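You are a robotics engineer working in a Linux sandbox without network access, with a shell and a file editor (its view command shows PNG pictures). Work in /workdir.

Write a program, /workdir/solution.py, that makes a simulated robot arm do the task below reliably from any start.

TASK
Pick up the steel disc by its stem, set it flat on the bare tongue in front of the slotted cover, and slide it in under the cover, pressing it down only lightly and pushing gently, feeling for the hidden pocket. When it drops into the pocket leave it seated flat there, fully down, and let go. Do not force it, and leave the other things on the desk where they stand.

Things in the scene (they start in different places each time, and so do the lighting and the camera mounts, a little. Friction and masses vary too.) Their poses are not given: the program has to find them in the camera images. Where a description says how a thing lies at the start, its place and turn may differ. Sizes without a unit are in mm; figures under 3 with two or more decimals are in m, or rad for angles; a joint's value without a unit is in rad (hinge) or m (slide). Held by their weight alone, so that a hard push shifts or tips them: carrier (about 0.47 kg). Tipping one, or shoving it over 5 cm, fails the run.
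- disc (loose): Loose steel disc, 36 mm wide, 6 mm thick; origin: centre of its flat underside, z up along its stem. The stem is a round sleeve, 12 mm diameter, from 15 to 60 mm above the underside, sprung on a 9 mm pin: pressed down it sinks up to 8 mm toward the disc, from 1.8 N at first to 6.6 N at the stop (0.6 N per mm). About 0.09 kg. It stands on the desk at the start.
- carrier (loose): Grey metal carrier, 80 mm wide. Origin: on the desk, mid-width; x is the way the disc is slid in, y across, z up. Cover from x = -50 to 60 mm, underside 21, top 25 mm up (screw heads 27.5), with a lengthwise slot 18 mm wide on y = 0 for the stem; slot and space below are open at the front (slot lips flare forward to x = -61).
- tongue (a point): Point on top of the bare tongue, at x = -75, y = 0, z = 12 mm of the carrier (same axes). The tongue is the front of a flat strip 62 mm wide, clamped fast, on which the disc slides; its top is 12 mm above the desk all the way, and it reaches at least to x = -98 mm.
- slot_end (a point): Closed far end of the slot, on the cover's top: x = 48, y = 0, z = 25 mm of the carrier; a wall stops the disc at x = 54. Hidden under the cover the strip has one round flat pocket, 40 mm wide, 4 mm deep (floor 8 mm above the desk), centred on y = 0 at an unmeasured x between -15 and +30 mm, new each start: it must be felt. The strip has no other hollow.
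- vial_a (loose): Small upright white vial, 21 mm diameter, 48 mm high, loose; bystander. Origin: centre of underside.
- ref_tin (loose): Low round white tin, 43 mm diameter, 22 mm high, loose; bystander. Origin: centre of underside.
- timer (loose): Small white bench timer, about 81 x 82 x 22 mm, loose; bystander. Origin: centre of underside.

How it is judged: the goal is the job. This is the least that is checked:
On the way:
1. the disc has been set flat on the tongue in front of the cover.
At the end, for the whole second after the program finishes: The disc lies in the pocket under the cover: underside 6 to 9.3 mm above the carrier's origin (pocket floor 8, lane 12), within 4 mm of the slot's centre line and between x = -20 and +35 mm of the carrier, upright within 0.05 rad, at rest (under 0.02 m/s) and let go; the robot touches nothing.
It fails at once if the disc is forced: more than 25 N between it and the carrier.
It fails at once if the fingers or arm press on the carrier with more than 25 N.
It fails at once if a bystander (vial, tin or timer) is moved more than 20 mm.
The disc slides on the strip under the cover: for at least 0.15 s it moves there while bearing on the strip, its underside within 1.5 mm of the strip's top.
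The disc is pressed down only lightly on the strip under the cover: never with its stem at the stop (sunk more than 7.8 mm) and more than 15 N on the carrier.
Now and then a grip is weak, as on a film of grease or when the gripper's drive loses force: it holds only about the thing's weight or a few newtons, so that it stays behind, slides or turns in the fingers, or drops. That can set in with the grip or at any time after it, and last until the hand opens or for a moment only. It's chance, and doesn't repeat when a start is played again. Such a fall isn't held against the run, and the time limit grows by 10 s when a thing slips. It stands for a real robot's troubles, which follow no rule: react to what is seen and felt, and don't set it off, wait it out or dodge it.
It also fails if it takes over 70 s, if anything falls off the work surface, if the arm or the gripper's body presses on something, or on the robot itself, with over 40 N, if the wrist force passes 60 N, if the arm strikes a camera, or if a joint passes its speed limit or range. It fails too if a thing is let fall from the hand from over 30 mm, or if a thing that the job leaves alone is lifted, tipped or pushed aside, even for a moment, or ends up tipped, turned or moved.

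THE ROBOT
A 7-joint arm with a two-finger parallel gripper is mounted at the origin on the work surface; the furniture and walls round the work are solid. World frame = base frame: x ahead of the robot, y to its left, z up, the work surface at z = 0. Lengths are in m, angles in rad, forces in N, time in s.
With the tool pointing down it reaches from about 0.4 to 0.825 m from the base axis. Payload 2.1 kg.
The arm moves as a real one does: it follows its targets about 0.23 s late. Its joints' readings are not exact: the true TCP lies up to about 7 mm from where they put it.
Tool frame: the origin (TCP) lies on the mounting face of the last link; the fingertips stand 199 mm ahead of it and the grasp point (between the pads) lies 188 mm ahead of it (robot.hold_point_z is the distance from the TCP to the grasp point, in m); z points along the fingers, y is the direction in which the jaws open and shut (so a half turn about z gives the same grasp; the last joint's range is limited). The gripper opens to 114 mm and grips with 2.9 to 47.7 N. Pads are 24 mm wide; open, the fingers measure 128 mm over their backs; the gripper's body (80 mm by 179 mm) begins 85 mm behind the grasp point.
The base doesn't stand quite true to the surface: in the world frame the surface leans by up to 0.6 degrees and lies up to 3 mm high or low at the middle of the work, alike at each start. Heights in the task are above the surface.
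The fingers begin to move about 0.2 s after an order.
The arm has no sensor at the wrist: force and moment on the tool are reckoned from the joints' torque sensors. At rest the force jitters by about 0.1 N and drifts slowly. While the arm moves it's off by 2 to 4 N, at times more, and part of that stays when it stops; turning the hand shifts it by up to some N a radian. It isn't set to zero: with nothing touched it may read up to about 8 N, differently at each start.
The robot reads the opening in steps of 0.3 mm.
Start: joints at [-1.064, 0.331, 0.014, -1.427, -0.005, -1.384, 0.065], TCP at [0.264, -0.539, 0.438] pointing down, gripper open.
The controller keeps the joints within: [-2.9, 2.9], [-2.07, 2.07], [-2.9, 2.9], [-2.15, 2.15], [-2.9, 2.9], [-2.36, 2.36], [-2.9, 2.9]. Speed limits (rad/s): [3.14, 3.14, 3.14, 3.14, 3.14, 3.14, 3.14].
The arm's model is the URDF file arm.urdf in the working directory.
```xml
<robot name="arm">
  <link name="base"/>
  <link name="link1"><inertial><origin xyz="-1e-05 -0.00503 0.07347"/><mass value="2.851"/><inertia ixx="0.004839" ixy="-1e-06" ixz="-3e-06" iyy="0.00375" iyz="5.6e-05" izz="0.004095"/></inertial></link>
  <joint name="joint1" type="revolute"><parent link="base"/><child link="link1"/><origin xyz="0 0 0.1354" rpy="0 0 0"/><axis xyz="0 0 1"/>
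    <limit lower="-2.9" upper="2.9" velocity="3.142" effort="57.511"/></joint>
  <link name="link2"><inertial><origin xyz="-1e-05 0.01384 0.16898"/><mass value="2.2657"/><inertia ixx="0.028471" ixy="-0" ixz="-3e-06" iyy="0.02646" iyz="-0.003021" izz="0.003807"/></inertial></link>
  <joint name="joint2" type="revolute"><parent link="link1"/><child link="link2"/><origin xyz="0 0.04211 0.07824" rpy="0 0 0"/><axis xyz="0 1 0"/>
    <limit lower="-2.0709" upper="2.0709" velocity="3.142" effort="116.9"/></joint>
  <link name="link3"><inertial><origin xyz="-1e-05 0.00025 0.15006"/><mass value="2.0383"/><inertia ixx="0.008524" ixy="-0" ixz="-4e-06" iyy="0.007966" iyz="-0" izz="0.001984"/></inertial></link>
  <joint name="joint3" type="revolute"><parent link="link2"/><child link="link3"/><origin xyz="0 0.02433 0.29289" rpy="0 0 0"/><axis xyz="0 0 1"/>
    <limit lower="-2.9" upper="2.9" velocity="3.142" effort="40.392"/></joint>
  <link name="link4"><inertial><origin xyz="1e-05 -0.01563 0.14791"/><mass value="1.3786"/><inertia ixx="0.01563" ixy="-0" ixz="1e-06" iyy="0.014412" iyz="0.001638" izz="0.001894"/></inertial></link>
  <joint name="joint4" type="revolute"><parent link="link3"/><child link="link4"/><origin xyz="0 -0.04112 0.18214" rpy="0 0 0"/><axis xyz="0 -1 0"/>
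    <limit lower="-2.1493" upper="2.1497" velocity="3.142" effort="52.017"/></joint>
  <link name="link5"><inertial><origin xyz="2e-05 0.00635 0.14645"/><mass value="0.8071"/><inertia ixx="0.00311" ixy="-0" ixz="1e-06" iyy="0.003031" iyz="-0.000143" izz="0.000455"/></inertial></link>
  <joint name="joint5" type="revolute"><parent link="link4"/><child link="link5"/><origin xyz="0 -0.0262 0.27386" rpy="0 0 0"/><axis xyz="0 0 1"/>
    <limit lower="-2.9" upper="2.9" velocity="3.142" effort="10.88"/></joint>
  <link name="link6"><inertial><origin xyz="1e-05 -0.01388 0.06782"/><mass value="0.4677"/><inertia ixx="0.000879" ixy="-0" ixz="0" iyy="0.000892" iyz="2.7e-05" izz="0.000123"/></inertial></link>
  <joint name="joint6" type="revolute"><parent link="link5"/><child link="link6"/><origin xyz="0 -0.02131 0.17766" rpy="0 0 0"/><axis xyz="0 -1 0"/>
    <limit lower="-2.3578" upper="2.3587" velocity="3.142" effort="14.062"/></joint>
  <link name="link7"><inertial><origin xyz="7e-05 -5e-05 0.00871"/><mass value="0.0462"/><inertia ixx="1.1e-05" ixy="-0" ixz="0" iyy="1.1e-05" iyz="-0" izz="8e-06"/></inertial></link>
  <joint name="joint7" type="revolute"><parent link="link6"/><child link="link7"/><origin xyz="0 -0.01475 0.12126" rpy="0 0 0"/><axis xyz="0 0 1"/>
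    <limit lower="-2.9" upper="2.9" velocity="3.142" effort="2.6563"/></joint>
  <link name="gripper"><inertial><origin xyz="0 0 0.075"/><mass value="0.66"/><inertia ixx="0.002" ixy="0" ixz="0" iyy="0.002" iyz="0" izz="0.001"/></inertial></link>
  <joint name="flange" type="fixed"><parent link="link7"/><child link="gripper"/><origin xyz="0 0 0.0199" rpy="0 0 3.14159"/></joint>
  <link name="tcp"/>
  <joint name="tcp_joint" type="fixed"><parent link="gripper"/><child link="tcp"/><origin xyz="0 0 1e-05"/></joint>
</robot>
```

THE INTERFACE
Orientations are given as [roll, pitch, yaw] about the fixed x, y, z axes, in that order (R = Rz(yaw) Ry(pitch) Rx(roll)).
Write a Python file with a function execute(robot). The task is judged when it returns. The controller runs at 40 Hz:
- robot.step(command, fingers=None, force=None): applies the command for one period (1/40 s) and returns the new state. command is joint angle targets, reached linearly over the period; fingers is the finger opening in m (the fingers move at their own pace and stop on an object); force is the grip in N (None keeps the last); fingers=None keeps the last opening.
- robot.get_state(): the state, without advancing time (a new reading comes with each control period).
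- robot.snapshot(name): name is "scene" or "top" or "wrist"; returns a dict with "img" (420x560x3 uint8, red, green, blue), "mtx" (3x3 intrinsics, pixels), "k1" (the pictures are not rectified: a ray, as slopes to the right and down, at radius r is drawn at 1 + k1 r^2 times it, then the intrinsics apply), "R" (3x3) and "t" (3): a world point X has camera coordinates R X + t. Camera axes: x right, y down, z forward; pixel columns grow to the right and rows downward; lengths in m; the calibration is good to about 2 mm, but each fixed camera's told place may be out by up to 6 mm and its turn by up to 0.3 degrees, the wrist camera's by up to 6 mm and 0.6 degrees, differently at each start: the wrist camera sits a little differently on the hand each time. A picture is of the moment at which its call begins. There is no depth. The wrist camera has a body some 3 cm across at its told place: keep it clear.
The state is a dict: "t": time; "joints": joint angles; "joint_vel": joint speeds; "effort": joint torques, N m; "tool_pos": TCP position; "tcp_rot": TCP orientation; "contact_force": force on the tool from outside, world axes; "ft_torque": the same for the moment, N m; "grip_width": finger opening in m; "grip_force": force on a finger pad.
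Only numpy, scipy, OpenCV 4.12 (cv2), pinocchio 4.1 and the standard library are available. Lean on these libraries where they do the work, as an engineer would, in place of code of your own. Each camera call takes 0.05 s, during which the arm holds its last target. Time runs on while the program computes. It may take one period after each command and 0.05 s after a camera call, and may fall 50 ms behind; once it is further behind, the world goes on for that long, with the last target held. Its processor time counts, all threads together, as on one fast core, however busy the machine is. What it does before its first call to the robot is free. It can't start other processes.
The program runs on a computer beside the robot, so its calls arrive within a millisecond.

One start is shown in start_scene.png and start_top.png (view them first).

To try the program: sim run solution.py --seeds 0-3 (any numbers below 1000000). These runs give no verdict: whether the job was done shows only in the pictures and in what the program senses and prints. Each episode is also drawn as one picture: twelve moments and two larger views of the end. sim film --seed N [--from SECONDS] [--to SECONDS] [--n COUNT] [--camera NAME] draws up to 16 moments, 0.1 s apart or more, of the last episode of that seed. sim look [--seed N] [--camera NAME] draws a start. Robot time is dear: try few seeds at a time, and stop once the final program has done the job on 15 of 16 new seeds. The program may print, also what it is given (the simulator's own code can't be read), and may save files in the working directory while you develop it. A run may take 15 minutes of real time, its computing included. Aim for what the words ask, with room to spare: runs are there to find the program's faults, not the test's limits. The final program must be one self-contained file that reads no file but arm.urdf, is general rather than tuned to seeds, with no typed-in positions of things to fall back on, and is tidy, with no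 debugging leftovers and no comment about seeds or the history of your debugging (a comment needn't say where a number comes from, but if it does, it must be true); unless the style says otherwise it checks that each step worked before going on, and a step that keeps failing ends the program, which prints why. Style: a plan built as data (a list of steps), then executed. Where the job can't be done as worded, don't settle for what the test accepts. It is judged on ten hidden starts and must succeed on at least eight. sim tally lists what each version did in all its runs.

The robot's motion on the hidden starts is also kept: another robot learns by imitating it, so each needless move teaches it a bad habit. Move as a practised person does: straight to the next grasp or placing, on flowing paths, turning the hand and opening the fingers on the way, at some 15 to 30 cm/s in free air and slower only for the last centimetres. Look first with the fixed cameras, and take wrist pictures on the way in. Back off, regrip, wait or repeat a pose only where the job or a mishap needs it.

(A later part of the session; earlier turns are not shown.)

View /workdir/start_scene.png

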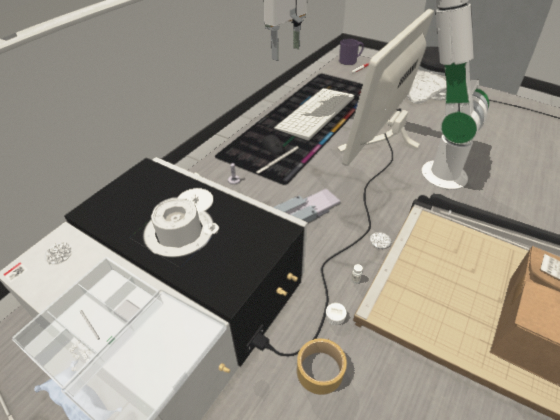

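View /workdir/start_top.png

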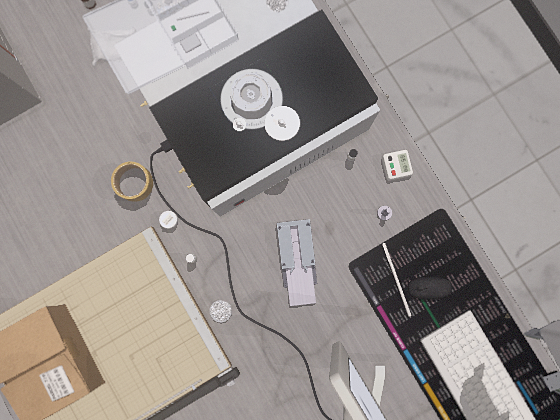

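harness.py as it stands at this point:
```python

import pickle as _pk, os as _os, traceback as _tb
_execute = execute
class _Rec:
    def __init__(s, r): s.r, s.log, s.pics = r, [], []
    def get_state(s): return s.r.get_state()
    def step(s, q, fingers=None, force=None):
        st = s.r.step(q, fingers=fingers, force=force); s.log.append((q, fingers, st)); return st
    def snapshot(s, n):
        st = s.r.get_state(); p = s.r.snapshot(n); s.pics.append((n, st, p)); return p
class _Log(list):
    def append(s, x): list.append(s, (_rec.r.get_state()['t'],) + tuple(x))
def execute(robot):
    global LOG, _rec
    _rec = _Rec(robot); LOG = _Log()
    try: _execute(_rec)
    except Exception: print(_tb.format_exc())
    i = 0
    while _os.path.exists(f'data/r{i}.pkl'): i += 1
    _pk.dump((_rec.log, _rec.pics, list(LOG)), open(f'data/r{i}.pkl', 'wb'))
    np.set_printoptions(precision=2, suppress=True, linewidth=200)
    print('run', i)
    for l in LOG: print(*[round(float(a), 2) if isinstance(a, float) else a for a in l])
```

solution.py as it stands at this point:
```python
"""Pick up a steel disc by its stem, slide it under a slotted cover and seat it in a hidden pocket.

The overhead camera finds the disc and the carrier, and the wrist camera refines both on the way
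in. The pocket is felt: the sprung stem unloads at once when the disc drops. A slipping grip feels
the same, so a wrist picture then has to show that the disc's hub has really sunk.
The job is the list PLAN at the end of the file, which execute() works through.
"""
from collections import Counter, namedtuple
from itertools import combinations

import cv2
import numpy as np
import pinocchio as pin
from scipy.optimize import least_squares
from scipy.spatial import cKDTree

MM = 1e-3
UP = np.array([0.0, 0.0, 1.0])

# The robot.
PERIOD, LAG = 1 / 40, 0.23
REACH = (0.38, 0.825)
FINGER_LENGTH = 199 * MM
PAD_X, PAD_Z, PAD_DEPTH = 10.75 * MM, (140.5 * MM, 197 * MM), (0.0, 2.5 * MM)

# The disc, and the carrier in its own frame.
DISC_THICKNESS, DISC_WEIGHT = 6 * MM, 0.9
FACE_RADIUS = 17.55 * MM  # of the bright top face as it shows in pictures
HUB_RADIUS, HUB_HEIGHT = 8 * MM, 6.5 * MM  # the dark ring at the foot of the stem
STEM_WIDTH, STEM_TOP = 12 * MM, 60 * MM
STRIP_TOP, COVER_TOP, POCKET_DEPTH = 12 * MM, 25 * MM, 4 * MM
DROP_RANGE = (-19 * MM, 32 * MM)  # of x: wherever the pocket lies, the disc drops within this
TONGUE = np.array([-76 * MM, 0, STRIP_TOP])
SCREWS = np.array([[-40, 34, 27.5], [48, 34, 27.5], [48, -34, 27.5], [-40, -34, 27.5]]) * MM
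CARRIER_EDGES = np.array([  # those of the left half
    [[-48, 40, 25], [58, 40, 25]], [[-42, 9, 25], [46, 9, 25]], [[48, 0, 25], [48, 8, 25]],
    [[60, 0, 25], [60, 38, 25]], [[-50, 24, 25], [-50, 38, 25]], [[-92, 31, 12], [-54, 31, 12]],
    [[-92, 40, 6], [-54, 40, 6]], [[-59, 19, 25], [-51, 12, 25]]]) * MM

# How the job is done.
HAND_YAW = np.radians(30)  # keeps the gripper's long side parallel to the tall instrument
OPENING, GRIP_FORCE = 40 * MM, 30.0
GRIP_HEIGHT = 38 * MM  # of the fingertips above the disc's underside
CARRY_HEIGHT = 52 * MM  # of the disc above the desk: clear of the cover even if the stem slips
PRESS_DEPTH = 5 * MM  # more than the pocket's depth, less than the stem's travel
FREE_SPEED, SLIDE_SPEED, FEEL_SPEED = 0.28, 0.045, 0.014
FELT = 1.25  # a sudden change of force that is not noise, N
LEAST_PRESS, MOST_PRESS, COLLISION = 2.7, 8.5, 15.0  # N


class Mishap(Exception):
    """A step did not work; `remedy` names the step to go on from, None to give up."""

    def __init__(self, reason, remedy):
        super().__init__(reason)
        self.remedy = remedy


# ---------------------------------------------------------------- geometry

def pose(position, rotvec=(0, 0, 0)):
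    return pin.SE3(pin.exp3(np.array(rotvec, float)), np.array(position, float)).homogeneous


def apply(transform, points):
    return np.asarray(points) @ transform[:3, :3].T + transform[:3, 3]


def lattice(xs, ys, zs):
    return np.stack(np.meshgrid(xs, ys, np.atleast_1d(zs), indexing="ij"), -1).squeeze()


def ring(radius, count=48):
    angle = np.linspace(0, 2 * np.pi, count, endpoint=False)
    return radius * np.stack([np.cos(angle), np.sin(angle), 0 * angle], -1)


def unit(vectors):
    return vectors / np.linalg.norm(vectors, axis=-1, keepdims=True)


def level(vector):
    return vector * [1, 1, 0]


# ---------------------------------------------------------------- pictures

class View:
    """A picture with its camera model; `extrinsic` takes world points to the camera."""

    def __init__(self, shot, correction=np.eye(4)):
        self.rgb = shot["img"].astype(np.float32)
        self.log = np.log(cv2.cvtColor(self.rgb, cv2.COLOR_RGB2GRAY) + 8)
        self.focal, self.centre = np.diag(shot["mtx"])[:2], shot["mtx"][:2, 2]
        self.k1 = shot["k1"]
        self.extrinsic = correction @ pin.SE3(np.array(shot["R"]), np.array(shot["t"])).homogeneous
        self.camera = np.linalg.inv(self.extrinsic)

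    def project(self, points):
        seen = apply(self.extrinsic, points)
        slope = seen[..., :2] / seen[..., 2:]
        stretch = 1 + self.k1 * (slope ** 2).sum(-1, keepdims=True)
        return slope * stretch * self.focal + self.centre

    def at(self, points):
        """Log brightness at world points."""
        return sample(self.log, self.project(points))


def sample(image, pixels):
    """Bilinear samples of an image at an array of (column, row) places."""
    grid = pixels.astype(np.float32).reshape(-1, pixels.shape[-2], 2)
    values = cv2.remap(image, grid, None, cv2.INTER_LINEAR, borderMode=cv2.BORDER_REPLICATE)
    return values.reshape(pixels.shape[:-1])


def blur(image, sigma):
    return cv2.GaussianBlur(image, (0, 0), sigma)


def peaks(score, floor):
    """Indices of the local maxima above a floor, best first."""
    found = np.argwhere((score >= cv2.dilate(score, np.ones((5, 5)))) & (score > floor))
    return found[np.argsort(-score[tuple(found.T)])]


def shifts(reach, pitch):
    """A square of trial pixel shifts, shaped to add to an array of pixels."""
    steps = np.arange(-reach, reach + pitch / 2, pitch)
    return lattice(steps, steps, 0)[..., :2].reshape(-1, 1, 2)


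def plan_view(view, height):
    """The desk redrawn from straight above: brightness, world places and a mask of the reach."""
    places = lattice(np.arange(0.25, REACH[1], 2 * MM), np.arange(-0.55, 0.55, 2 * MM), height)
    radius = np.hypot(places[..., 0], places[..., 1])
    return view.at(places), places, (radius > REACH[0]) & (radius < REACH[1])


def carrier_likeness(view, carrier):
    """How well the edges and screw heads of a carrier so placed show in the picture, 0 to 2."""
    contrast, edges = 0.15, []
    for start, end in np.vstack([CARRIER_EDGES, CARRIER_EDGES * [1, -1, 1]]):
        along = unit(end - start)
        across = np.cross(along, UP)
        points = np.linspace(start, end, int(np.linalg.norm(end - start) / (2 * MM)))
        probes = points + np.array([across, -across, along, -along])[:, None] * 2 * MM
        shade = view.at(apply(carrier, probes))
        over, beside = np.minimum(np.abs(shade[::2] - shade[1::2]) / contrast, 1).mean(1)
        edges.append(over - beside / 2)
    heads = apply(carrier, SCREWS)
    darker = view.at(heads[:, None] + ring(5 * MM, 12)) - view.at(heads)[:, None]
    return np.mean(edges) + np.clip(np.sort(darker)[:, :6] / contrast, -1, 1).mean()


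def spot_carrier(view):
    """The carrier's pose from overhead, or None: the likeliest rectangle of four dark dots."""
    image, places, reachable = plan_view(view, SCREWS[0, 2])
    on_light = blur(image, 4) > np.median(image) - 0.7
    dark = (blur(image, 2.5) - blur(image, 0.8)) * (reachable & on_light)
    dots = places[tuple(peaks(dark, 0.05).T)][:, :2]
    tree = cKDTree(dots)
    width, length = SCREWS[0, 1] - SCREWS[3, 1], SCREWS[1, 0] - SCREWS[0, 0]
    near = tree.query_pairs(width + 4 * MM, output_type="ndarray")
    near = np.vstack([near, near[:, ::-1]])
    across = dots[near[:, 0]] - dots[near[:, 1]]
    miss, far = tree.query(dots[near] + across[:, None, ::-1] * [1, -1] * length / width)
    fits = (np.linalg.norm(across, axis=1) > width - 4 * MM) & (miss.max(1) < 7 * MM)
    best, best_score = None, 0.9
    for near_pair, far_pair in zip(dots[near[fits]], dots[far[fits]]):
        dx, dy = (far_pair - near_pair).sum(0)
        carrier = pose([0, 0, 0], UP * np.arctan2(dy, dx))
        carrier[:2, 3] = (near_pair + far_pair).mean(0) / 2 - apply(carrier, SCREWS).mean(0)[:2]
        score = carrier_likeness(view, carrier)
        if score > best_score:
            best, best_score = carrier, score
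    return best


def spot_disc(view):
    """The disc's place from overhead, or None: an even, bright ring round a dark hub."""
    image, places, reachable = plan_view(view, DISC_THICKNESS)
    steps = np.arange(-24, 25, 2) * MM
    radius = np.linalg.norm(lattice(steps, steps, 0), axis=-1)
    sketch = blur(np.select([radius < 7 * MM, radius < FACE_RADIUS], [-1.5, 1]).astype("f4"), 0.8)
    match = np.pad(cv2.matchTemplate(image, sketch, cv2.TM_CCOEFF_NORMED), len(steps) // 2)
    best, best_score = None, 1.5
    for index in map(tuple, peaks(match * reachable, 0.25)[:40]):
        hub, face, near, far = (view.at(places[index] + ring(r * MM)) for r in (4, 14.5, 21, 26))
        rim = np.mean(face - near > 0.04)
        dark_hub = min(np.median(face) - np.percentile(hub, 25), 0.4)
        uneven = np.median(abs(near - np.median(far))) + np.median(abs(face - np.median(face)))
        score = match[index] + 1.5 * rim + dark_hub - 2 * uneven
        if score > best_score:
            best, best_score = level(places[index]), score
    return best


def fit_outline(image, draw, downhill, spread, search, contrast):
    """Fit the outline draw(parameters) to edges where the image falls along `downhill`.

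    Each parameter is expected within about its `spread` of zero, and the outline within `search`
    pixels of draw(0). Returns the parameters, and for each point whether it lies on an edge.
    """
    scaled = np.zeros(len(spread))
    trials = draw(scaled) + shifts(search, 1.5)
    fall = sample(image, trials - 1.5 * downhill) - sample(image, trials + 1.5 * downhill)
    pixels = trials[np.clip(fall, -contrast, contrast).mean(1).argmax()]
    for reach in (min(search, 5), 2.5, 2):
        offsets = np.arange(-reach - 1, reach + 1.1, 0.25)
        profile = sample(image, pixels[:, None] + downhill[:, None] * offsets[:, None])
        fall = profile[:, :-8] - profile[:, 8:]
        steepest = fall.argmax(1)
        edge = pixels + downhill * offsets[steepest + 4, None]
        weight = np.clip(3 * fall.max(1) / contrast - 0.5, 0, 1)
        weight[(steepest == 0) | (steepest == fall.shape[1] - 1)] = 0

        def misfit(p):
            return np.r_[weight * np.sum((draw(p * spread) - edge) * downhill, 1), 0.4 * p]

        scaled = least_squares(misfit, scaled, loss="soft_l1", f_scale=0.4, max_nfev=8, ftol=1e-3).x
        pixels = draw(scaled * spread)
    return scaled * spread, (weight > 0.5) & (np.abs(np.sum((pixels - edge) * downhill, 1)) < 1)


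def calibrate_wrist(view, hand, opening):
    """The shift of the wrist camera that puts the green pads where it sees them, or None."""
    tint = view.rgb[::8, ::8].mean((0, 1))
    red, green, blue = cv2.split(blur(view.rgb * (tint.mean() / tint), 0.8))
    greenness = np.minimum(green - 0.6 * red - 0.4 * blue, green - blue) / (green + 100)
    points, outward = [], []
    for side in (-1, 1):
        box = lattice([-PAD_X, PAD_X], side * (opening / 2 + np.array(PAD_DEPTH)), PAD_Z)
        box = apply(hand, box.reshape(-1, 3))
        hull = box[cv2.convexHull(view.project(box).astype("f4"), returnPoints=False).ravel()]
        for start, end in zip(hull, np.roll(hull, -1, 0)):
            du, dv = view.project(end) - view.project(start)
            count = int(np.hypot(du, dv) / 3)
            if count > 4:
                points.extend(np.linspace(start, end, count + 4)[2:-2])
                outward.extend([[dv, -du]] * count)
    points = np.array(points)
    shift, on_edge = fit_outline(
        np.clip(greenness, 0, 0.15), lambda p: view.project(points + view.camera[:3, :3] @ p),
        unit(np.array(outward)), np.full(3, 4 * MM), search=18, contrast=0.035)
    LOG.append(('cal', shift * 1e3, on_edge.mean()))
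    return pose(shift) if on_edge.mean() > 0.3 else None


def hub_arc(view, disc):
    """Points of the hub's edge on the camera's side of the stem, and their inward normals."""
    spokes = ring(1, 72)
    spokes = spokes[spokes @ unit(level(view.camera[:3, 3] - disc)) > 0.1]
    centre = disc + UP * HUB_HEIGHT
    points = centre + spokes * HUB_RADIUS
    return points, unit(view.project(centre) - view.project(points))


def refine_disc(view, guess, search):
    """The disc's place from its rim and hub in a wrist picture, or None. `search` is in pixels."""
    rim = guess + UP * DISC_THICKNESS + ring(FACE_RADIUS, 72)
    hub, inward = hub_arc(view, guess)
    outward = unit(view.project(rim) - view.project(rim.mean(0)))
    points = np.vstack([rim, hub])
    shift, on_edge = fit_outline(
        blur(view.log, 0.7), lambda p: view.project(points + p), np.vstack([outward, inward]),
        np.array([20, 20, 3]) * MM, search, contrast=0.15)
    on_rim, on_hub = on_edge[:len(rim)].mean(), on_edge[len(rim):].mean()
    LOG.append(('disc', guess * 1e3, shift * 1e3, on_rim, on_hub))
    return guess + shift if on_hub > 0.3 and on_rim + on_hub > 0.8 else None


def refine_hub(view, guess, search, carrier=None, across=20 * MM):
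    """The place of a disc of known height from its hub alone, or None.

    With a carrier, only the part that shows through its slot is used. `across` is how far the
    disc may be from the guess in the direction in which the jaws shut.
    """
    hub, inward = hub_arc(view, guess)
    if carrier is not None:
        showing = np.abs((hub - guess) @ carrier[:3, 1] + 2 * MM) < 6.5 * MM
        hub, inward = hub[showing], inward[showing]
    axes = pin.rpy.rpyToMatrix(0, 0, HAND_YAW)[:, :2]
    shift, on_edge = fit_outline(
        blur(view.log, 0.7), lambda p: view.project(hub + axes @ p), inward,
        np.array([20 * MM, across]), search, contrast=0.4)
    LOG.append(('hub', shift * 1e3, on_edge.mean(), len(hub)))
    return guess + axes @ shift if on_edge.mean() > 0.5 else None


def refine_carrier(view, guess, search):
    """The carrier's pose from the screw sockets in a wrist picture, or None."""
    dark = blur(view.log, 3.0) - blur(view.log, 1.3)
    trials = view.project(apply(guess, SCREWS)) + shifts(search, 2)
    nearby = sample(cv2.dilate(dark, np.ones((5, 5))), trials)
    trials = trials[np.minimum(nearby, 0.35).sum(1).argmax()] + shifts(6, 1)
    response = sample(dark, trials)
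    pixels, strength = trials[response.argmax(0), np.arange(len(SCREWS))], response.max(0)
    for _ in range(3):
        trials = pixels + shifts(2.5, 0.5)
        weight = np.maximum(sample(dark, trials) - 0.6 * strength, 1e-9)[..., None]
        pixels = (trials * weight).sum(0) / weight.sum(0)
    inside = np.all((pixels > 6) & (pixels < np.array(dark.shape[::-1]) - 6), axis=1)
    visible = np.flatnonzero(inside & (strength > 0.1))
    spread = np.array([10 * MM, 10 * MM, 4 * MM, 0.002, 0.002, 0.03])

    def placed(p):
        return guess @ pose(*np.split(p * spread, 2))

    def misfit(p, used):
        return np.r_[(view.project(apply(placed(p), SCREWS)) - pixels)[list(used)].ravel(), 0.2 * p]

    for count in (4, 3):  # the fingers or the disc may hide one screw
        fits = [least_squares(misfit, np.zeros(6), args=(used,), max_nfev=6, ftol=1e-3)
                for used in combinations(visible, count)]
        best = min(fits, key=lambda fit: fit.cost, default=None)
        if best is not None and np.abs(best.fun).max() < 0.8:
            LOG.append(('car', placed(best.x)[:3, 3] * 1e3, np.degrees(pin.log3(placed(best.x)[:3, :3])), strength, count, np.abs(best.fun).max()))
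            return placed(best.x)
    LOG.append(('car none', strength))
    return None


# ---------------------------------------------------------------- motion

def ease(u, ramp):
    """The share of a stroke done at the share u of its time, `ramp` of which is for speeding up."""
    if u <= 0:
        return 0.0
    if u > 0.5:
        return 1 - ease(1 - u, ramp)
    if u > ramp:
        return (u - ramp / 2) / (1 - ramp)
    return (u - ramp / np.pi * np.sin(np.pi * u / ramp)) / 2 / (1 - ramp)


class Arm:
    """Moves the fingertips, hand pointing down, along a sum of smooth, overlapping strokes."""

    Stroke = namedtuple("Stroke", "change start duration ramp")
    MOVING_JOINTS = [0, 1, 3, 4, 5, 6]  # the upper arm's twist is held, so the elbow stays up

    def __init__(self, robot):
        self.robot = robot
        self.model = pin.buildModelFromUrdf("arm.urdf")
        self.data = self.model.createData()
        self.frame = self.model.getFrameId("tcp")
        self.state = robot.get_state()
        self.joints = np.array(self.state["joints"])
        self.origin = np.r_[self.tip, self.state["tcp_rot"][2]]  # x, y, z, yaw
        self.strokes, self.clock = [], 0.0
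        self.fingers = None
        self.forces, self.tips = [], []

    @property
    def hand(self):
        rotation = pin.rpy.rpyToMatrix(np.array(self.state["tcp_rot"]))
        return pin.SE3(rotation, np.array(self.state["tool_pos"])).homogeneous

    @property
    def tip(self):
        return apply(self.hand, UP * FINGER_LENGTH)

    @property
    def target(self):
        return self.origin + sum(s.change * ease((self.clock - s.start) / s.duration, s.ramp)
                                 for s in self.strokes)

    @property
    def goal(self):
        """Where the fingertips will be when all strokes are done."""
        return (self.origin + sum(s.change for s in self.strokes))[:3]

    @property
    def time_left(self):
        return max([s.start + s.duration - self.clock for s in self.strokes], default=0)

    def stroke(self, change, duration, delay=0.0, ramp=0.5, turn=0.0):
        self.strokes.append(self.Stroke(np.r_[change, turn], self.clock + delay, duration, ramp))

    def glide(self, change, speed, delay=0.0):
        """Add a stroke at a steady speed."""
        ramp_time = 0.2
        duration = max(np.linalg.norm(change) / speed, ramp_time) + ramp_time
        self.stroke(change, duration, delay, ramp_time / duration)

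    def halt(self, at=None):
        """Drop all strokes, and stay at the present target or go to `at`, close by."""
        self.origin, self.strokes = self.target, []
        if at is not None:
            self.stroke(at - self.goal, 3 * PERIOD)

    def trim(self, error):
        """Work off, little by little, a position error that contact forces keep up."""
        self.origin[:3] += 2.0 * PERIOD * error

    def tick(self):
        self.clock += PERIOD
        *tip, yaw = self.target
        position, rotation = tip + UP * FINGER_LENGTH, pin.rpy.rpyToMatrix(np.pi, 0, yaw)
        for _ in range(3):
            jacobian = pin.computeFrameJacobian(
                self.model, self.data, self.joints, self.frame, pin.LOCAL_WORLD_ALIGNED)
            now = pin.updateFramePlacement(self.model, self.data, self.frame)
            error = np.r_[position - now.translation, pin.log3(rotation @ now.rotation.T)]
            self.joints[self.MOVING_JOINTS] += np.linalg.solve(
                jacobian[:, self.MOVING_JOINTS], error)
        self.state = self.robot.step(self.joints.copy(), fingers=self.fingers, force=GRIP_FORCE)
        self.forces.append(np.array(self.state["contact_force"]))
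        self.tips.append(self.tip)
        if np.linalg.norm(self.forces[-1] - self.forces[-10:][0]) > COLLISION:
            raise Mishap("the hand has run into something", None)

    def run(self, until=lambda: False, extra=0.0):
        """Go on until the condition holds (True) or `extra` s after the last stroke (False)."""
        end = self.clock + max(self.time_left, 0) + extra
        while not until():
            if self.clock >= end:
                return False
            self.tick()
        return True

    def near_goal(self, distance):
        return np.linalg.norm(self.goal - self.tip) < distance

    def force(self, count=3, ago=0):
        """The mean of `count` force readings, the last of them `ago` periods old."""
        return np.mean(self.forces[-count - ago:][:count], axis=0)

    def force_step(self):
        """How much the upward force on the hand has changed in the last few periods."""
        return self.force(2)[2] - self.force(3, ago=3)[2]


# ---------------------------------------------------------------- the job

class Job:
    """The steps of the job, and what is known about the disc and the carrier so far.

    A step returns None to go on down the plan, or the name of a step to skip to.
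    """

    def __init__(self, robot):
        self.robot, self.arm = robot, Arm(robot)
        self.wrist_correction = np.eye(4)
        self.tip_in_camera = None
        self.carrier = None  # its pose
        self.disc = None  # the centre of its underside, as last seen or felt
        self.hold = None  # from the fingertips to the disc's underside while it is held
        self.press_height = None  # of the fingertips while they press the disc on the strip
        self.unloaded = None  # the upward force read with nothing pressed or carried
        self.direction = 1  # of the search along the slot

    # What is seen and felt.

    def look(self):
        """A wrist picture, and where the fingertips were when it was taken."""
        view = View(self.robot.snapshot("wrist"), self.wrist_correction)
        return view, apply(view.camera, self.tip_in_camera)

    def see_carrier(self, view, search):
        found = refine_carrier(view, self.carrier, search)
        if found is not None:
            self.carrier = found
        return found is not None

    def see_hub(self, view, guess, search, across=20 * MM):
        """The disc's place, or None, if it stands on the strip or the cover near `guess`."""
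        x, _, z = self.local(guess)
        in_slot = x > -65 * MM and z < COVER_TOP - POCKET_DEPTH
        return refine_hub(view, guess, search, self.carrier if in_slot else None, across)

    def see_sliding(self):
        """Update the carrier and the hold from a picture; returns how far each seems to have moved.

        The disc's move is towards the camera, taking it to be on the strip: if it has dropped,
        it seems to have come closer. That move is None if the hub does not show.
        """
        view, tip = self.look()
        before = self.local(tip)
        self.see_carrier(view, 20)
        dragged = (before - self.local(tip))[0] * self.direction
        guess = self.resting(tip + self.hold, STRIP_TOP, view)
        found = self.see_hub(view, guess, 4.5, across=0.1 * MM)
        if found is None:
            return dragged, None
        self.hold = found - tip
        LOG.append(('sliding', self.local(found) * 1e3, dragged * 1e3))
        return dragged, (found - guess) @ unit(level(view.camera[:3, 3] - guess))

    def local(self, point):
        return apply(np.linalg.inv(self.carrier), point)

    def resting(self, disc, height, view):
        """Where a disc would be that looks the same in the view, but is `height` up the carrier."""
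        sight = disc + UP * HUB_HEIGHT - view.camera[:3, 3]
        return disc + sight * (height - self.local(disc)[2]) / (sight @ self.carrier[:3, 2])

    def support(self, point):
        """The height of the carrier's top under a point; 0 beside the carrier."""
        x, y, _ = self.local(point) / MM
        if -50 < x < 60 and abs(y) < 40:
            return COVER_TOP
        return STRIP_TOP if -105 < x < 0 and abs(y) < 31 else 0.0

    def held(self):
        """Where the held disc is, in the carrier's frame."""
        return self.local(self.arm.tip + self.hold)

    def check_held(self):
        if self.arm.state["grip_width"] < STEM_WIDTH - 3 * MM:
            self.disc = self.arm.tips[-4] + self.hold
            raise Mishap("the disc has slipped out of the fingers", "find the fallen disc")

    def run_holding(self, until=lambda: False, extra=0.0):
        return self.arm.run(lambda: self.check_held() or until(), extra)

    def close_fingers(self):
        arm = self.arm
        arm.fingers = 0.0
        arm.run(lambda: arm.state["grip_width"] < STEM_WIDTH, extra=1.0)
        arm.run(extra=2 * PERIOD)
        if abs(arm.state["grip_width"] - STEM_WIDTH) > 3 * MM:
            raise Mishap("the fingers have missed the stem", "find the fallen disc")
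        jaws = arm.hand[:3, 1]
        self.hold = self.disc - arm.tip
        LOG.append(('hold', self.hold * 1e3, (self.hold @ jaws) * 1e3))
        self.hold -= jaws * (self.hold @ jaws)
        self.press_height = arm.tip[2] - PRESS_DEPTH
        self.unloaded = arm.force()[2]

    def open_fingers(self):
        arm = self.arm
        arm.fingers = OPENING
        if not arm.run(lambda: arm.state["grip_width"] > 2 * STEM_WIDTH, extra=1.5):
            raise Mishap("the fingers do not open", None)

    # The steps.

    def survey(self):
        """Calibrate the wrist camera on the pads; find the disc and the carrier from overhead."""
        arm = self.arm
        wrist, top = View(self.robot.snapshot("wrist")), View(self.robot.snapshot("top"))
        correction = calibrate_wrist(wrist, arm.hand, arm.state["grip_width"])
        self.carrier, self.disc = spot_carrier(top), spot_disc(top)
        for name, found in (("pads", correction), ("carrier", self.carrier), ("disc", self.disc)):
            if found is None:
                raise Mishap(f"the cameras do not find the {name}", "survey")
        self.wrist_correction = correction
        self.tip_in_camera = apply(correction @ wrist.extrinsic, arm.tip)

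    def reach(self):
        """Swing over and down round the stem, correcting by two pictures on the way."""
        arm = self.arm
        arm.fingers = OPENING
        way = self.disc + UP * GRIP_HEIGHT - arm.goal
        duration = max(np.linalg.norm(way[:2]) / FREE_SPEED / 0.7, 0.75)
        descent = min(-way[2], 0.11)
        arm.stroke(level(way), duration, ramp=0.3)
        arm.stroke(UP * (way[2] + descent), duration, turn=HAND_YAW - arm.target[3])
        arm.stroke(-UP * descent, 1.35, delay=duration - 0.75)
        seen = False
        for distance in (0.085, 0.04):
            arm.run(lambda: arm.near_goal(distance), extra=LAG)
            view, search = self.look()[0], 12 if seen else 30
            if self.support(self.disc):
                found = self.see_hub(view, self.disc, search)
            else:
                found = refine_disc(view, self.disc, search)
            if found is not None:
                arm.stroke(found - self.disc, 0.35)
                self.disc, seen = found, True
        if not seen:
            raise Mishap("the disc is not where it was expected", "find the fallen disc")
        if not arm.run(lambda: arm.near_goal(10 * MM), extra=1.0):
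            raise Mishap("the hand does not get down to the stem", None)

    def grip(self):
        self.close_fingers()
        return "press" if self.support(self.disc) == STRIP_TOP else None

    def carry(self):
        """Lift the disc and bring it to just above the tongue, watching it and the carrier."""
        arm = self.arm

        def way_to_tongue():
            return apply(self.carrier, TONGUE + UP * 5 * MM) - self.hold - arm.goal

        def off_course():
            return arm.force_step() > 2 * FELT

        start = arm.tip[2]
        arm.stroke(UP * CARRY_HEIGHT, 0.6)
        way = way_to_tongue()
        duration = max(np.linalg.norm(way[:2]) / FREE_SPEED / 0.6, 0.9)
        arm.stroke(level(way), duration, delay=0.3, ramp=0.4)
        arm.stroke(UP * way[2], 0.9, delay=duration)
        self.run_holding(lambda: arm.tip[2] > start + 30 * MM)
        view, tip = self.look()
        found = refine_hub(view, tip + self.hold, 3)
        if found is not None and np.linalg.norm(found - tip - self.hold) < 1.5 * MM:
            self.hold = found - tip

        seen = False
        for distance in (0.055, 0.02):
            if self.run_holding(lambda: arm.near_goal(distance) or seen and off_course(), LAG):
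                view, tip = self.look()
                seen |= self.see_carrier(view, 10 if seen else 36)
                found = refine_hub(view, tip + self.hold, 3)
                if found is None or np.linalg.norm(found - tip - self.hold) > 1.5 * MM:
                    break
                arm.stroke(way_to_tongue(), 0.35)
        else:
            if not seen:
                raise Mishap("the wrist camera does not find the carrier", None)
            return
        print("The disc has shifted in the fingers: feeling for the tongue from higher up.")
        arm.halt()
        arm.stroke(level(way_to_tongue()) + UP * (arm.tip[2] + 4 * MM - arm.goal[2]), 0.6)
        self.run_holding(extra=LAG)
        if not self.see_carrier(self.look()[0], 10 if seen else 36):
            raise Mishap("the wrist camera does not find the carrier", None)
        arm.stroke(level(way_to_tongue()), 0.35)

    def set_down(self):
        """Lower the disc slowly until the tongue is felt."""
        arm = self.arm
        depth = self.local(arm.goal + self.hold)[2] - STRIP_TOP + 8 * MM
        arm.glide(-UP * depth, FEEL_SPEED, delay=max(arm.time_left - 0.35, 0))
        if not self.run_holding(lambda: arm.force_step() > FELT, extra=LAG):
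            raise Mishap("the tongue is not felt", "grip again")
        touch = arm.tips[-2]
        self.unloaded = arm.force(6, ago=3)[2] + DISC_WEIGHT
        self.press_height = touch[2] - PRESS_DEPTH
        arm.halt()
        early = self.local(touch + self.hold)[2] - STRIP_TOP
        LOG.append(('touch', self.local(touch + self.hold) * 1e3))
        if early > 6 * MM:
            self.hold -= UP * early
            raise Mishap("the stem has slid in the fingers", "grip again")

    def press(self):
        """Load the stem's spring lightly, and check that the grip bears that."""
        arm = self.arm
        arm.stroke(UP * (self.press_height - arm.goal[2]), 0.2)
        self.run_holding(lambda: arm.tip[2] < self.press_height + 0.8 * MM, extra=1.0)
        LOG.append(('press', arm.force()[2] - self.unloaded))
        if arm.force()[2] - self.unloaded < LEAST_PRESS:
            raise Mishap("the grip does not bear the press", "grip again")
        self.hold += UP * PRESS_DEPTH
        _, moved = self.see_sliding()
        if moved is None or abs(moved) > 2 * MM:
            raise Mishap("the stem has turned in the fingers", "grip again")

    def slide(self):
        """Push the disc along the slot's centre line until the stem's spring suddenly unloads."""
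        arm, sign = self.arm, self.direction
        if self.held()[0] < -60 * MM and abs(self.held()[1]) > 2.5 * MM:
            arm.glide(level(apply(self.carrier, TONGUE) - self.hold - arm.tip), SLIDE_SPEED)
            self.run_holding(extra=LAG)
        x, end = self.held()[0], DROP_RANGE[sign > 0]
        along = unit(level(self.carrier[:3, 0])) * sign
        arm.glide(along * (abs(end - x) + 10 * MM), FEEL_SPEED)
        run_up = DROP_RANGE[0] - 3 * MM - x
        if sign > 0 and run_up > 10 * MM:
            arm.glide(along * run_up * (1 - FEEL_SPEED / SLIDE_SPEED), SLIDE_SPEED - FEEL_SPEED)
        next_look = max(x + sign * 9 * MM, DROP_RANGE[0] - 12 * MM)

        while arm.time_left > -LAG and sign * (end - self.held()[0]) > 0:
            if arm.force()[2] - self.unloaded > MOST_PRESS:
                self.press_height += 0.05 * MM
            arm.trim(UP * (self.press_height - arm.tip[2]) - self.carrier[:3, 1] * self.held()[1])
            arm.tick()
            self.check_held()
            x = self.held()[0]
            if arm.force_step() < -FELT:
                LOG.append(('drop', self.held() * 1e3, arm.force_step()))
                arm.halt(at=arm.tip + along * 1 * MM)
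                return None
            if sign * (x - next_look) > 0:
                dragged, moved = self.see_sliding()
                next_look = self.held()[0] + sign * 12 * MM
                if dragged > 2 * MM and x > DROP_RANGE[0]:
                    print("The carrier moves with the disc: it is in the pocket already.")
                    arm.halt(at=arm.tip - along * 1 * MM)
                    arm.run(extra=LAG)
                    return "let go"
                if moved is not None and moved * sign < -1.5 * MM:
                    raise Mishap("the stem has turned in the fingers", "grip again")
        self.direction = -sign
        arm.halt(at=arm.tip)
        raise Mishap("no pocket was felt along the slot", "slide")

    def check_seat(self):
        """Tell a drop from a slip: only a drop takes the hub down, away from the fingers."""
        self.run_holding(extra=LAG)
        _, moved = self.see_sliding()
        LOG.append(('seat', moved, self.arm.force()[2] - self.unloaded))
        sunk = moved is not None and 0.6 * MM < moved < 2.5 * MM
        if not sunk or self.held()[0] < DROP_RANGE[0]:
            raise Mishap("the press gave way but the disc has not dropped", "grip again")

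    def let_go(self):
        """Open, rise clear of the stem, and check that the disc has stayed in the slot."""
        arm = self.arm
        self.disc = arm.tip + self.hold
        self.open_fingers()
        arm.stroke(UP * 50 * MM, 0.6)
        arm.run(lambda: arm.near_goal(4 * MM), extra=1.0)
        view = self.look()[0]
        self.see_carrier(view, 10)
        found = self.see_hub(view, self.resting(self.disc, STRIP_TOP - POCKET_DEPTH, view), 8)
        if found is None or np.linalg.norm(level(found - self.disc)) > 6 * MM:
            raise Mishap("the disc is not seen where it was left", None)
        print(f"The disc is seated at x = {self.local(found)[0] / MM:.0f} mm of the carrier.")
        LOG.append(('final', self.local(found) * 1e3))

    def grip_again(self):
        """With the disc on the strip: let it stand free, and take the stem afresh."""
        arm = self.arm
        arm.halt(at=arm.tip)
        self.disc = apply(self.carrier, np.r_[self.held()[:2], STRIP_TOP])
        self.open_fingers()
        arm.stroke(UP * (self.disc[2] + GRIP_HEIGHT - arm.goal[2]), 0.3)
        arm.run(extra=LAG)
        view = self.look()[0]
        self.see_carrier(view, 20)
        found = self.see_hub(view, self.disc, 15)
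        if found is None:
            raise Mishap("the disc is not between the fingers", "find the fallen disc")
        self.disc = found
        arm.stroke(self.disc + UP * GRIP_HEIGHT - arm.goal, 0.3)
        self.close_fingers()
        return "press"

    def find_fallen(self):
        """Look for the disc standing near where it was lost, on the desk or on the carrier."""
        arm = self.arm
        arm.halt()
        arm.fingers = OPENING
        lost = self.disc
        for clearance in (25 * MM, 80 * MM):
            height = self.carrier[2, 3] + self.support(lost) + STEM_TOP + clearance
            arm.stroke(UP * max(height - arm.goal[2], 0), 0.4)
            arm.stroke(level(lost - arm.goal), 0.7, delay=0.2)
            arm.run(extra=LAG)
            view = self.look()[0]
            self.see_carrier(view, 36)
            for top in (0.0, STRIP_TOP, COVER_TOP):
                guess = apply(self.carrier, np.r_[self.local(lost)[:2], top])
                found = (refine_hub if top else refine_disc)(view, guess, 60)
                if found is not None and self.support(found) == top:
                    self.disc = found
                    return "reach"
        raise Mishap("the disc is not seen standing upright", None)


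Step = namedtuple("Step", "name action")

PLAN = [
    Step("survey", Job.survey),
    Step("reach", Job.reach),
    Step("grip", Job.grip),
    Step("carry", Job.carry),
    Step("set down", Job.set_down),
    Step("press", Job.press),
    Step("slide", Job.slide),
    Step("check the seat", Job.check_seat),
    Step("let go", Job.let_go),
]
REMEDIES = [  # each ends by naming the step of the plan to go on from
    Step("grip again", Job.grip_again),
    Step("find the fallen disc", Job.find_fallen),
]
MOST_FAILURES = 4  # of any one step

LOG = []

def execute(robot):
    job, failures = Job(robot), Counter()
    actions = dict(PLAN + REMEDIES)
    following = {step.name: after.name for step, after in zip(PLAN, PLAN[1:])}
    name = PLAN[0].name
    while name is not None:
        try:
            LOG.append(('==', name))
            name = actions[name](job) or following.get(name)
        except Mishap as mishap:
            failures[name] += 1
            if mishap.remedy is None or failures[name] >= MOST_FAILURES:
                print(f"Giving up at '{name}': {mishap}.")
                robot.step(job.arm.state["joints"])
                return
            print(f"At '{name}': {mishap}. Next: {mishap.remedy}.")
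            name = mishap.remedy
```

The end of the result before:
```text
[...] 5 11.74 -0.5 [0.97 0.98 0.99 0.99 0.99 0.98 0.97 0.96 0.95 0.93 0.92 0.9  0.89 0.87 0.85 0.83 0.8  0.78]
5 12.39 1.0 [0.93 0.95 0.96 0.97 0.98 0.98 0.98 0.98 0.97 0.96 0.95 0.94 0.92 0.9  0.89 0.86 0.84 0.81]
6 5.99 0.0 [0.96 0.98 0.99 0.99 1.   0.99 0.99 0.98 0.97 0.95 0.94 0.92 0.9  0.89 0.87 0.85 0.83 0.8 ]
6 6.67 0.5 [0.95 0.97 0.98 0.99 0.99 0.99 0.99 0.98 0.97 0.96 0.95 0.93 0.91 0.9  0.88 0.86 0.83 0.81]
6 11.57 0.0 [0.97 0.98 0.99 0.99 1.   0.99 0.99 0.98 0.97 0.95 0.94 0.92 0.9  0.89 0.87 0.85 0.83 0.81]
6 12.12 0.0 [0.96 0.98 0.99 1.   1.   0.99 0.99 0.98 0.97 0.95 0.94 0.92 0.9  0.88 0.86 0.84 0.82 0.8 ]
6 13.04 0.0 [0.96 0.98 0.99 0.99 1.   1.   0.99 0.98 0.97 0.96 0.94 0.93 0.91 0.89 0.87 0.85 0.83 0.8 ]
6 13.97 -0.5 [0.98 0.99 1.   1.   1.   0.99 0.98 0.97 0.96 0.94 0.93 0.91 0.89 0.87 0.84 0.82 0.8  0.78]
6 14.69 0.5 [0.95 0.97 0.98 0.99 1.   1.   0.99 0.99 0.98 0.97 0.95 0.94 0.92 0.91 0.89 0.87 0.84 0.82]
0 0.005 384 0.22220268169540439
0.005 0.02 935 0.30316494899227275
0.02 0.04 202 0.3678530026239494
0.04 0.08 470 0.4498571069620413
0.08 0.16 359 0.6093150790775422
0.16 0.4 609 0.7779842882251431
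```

```bash
cd /workdir; python3 - <<'E'
s=open('solution.py').read()
def rep(a,b,new):
    global s
    i=s.index(a);j=s.index(b,i) if b else len(s);s=s[:i]+new+s[j:]
def sub(a,b):
    global s
    assert s.count(a)==1,a
    s=s.replace(a,b)
rep('FELT = ','\n\nclass Mishap','''MOST_PRESS, COLLISION = 8.5, 15.0  # N
''')
sub("keeps the gripper's long side parallel to the tall instrument\n","keeps the gripper's long side parallel to the tall instrument\nHAND_AXES = pin.rpy.rpyToMatrix(0, 0, HAND_YAW)  # towards the camera, along the jaws, up\n")
sub("    axes = pin.rpy.rpyToMatrix(0, 0, HAND_YAW)[:, :2]\n","    axes = HAND_AXES[:, :2]\n")
sub("on_edge.mean() > 0.5 else","on_edge.mean() > 0.6 else")
sub("    for count in (4, 3):  # the fingers or the disc may hide one screw","    for count, tolerance in ((4, 0.8), (3, 1.5)):  # the fingers or the disc may hide one screw")
sub("max() < 0.8:","max() < tolerance:")
sub("def refine_carrier",'''def stem_shading(view, tip, rises):
    """Brightness up the front of the gripped stem, for each height it may have risen in the hand."""
    front = lattice(STEM_WIDTH / 2, np.array([-3, -1, 1]) * MM, np.arange(12, 70) * MM - GRIP_HEIGHT)
    return view.at(tip + front @ HAND_AXES.T + np.multiply.outer(rises, UP)[:, None, None]).mean(1)


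def refine_carrier''')
rep('    def halt','    def tick','''    def halt(self, at=None):
        """Drop all strokes, and stay at the present target or go to `at`, close by."""
        self.origin, self.strokes, self.last_error = self.target, [], 0.0
        if at is not None:
            self.stroke(at - self.goal, 3 * PERIOD)

    def trim(self, error):
        """One period of PI control on a position error that contact forces keep up."""
        self.origin[:3] += 0.7 * (error - self.last_error) + 1.5 * PERIOD * error
        self.last_error = error

''')
sub("self.strokes, self.clock = [], 0.0","self.strokes, self.clock, self.last_error = [], 0.0, 0.0")
rep('    def force_step','\n\n# ---------------------------------------------------------------- the job','''    def jolt(self):
        """+1 or -1 if the upward force has just jumped by more than its noise explains, else 0."""
        change = self.force(2)[2] - self.force(3, ago=3)[2]
        speed = np.linalg.norm(self.tips[-1] - self.tips[-5]) / (4 * PERIOD)
        return np.sign(change) * (abs(change) > 0.9 + 18 * speed)
''')
sub("        self.press_height = None","        self.stem = None  # its shading in the last picture since the fingers closed\n        self.press_height = None")
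rep('    def see_sliding','    def local','''    def see_hanging(self, view, tip):
        """Whether the carried disc still hangs in the fingers as it was taken."""
        self.stem = stem_shading(view, tip, [0.0])
        found = refine_hub(view, tip + self.hold, 3)
        if found is None or np.linalg.norm(found - tip - self.hold) > 1.5 * MM:
            return False
        self.hold = found - tip
        return True

    def see_sliding(self):
        """Check the grip on the pressed disc, and update the carrier and the hold, from a picture.

        Returns whether the disc is in the pocket: since the last picture its hub has sunk, which
        from the strip's level looks like a move towards the camera, or the carrier has come along.
        """
        view, tip = self.look()
        before = self.local(tip)
        self.see_carrier(view, 30)
        dragged = (before - self.local(tip))[0] * self.direction
        guess = self.resting(tip + self.hold, STRIP_TOP, view)
        found = self.see_hub(view, guess, 4.5, across=0.1 * MM)
        closer = 0.0 if found is None else (found - guess) @ HAND_AXES[:, 0]
        self.hold = (guess if found is None else found) - tip
        rises = np.arange(-6, 8.1, 0.5) * MM
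        rise = rises[np.corrcoef(self.stem, stem_shading(view, tip, rises))[0, 1:].argmax()]
        self.stem = stem_shading(view, tip, [0.0])
        LOG.append(('sliding', self.held() * 1e3, dragged * 1e3, closer * 1e3, rise * 1e3))
        in_range = self.held()[0] > DROP_RANGE[0]
        if in_range and dragged > 1.5 * MM:
            return True
        if abs(rise) > 2.2 * MM or abs(closer) > 2.5 * MM:
            raise Mishap("the stem has slipped in the fingers", "grip again")
        return in_range and closer > 0.55 * MM

''')
sub('''        if -50 < x < 60 and abs(y) < 40:
            return COVER_TOP
        return STRIP_TOP if -105 < x < 0 and abs(y) < 31 else 0.0''','''        if -50 < x < 60 and 4.5 < abs(y) < 40:
            return COVER_TOP
        return STRIP_TOP if -105 < x < 60 and abs(y) < 31 else 0.0''')
sub('''        """The height of the carrier's top under a point; 0 beside the carrier."""''','''        """How high up the carrier a disc at this place stands; 0 beside the carrier."""''')
rep('    def grip(self)','    def set_down','''    def grip(self):
        """Close on the stem. A disc that stands on the strip already needs no carrying."""
        arm = self.arm
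        arm.fingers = 0.0
        arm.run(lambda: arm.state["grip_width"] < STEM_WIDTH, extra=1.0)
        arm.run(extra=2 * PERIOD)
        if abs(arm.state["grip_width"] - STEM_WIDTH) > 3 * MM:
            raise Mishap("the fingers have missed the stem", "find the fallen disc")
        jaws = HAND_AXES[:, 1]
        self.hold = self.disc - arm.tip
        LOG.append(('hold', self.hold * 1e3, (self.hold @ jaws) * 1e3))
        self.hold -= jaws * (self.hold @ jaws)
        if self.support(self.disc) != STRIP_TOP:
            return None
        self.stem = stem_shading(*self.look(), [0.0])
        self.press_height, self.unloaded = arm.tip[2] - PRESS_DEPTH, arm.force()[2]
        return "press"

    def carry(self):
        """Lift the disc and bring it to just above the tongue, watching it and the carrier."""
        arm = self.arm

        def way_to_tongue():
            return apply(self.carrier, TONGUE + UP * 7 * MM) - self.hold - arm.goal

        arm.stroke(UP * CARRY_HEIGHT, 0.6)
        way = way_to_tongue()
        duration = max(np.linalg.norm(way[:2]) / FREE_SPEED / 0.6, 0.9)
        arm.stroke(level(way), duration, delay=0.3, ramp=0.4)
        arm.stroke(UP * way[2], 0.9, delay=duration - 0.15)
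        self.run_holding(lambda: arm.time_left < 0.9)
        seen = False
        for distance in (0.055, 0.02):
            self.run_holding(lambda: arm.near_goal(distance), extra=LAG)
            view, tip = self.look()
            seen |= self.see_carrier(view, 10 if seen else 36)
            if not self.see_hanging(view, tip):
                break
            arm.stroke(way_to_tongue(), 0.35)
        else:
            if seen:
                return
        print("The disc or the carrier is not seen as expected: feeling down from higher up.")
        arm.halt()
        arm.stroke(UP * (arm.tip[2] - arm.goal[2]), 0.1)
        arm.stroke(level(way_to_tongue()), 0.5)
        self.run_holding(extra=LAG)
        if not self.see_carrier(self.look()[0], 36):
            raise Mishap("the wrist camera does not find the carrier", None)
        arm.stroke(level(way_to_tongue()), 0.35)

''')
rep('    def close_fingers','    def open_fingers','')
sub("arm.force_step() > FELT, extra=LAG","arm.jolt() > 0, extra=LAG")
rep('    def press(self)','    def let_go','''    def press(self):
        """Load the stem's spring lightly, and check that the grip bears that."""
        arm = self.arm
        arm.stroke(UP * (self.press_height - arm.goal[2]), 0.15)
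        self.run_holding(lambda: arm.tip[2] < self.press_height + 1 * MM, extra=1.0)
        self.see_sliding()

    def slide(self):
        """Push the disc along the slot's centre line until the stem's spring suddenly unloads."""
        arm, sign = self.arm, self.direction
        if self.held()[0] < -60 * MM and abs(self.held()[1]) > 2.5 * MM:
            arm.glide(level(apply(self.carrier, TONGUE) - self.hold - arm.tip), SLIDE_SPEED)
            self.run_holding(extra=LAG)
        x, end = self.held()[0], DROP_RANGE[1 if sign > 0 else 0]
        along = unit(level(self.carrier[:3, 0])) * sign
        arm.glide(along * (abs(end - x) + 10 * MM), FEEL_SPEED)
        run_up = DROP_RANGE[0] - 3 * MM - x
        if sign > 0 and run_up > 10 * MM:
            arm.glide(along * run_up * (1 - FEEL_SPEED / SLIDE_SPEED), SLIDE_SPEED - FEEL_SPEED)
        next_look = max(x + sign * 7 * MM, DROP_RANGE[0] - 12 * MM)
        while arm.time_left > 0 and sign * (end - x) > 0:
            if arm.force()[2] - self.unloaded > MOST_PRESS:
                self.press_height += 0.05 * MM
            arm.trim(UP * (self.press_height - arm.tip[2]) - self.carrier[:3, 1] * self.held()[1])
            arm.tick()
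            self.check_held()
            x = self.held()[0]
            if arm.jolt() < 0:
                LOG.append(('drop', self.held() * 1e3))
                arm.halt(at=arm.tip + along * 1 * MM)
                return None
            if sign * (x - next_look) > 0:
                if self.see_sliding():
                    arm.halt(at=arm.tip)
                    self.run_holding(extra=LAG)
                    return "let go"
                next_look = x + sign * 12 * MM
        arm.halt(at=arm.tip)
        self.run_holding(extra=LAG)
        if self.see_sliding():
            return "let go"
        self.direction = -sign
        raise Mishap("no pocket was felt along the slot", "slide")

    def check_seat(self):
        """Tell a drop from a slip of the grip or a flicker of the force."""
        self.run_holding(extra=LAG)
        if not self.see_sliding():
            raise Mishap("the press gave way but the disc has not dropped", "slide")

''')
sub('''        self.close_fingers()
        return "press"
''','''        return "grip"
''')
sub("                found = (refine_hub if top else refine_disc)(view, guess, 60)\n","                found = self.see_hub(view, guess, 60) if top else refine_disc(view, guess, 60)\n")
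open('solution.py','w').write(s)

h=open('harness.py').read()
h=h.replace("        st = s.r.step(q, fingers=fingers, force=force);","""        t = s.r.get_state()['t']; fake = False
        if INJ:
            for l in LOG:
                if l[1] == '==' and l[2] == INJ[0]:
                    d = t - l[0] - INJ[1]
                    if 0 <= d < INJ[2] and fingers == 0.0: fingers = 0.0125
                    break
        st = s.r.step(q, fingers=fingers, force=force);""").replace("class _Rec:","INJ = None\nclass _Rec:")
open('harness.py','w').write(h)
E
cat > inj.sh <<'E'
# inj.sh seed step delay duration
cat solution.py harness.py > dev.py; echo "INJ=('$2',$3,$4)" >> dev.py; sim run dev.py --seeds $1 | grep -v -E " (hub|car) [[]"
E
chmod +x inj.sh; ./inj.sh 7 carry 0.75 0.25; ./inj.sh 8 slide 1.9 0.12
```

```text
seed 7: ran (15.87 s, 0.07 s of it while the program computed)
  peaks (forces smoothed over 0.04 s; joint_speed as a share of its limit): {'wrist_N': 5.07, 'joint_speed': 0.3}
  printed:
    At 'carry': the disc has slipped out of the fingers. Next: find the fallen disc.
    The disc is seated at x = -14 mm of the carrier.
    run 7
    0.0 == survey
    0.1 cal [-1.41 -0.13 -1.82] 0.69
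    0.17 == reach
    2.39 disc [ 576. -238.    0.] [-1.66  3.4   3.49] 0.88 1.0
    2.69 disc [ 574.34 -234.6     3.49] [ 0.22 -0.16 -0.61] 0.71 1.0
    2.99 == grip
    3.52 hold [  0.22   0.78 -38.43] 0.56
    3.52 == carry
    4.79 == find the fallen disc
    5.99 disc [ 527.89 -145.41    2.46] [ 14.1  -25.48   0.97] 0.78 1.0
    5.99 == reach
    6.04 disc [ 541.99 -170.9     3.43] [-0.03  0.06 -0.09] 0.81 1.0
    6.79 disc [ 541.96 -170.84    3.33] [ 0.05 -0.07 -0.02] 0.76 1.0
    7.27 == grip
    7.79 hold [ -0.13   0.33 -38.39] 0.35
    7.79 == carry
    9.59 == set down
    10.42 touch [-75.94   0.18  12.33]
    10.42 == press
    10.87 sliding [-75.34   0.16  12.02] -0.17 -1.31 0.0
    10.87 == slide
    12.24 sliding [-31.41  -0.1   12.01] 0.57 -0.32 0.0
    12.82 sliding [-18.82  -0.24  12.03] 0.09 -0.29 0.0
    12.99 drop [-15.83  -0.21  11.85]
    12.99 == check the seat
    13.37 sliding [-13.61   0.53  12.03] -0.08 1.15 0.0
    13.37 == let go
    14.57 final [-14.35   0.09   8.  ]
seed 7 drawn, picture: /workdir/pics/film_21_7.png
1 run
seed 8: ran (17.63 s, 0.08 s of it while the program computed)
  peaks (forces smoothed over 0.04 s; joint_speed as a share of its limit): {'wrist_N': 5.26, 'joint_speed': 0.32}
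  printed:
    At 'check the seat': the stem has slipped in the fingers. Next: grip again.
    The disc is seated at x = 24 mm of the carrier.
    run 8
    0.0 == survey
    0.1 cal [-1.8   1.82 -1.45] 0.68
    0.18 == reach
    2.33 disc [ 560. -244.    0.] [2.83 5.61 4.06] 0.88 1.0
    2.63 disc [ 562.83 -238.39    4.06] [-0.51  0.04 -0.82] 0.85 1.0
    2.93 == grip
    3.46 hold [ -0.12   0.13 -38.41] 0.17
    3.46 == carry
    5.43 == set down
    6.31 touch [-76.    -0.21  11.68]
    6.31 == press
    6.73 sliding [-75.78  -0.    11.98] 0.02 -1.42 -0.5
    6.73 == slide
    8.11 sliding [-31.02  -0.32  11.99] 0.23 -0.35 0.0
    8.63 sliding [-18.44  -0.15  12.  ] -0.11 0.04 0.0
    8.88 drop [-14.42   0.05  11.78]
    8.88 == check the seat
    9.26 sliding [-14.4   -0.56  11.99] 0.03 -2.05 8.0
    9.26 == grip again
    10.21 == grip
    10.73 hold [ -2.14  -0.72 -39.15] 0.45
    10.78 == press
    11.51 sliding [-15.93  -1.01  11.99] -0.03 -1.46 0.5
    11.51 == slide
    12.56 sliding [-8.73 -0.41 11.99] -0.03 -0.41 0.5
    13.41 sliding [ 3.88 -0.43 12.  ] -0.62 -0.07 0.0
    14.31 sliding [15.32 -0.08 12.  ] 0.39 -0.22 0.5
    14.78 drop [22.29 -0.03 11.82]
    14.78 == check the seat
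    15.16 sliding [24.6   0.74 11.97] 0.07 1.39 -2.0
    15.16 == let go
    16.33 final [23.78 -0.36  8.  ]
seed 8 drawn, picture: /workdir/pics/film_22_8.png
1 run
```

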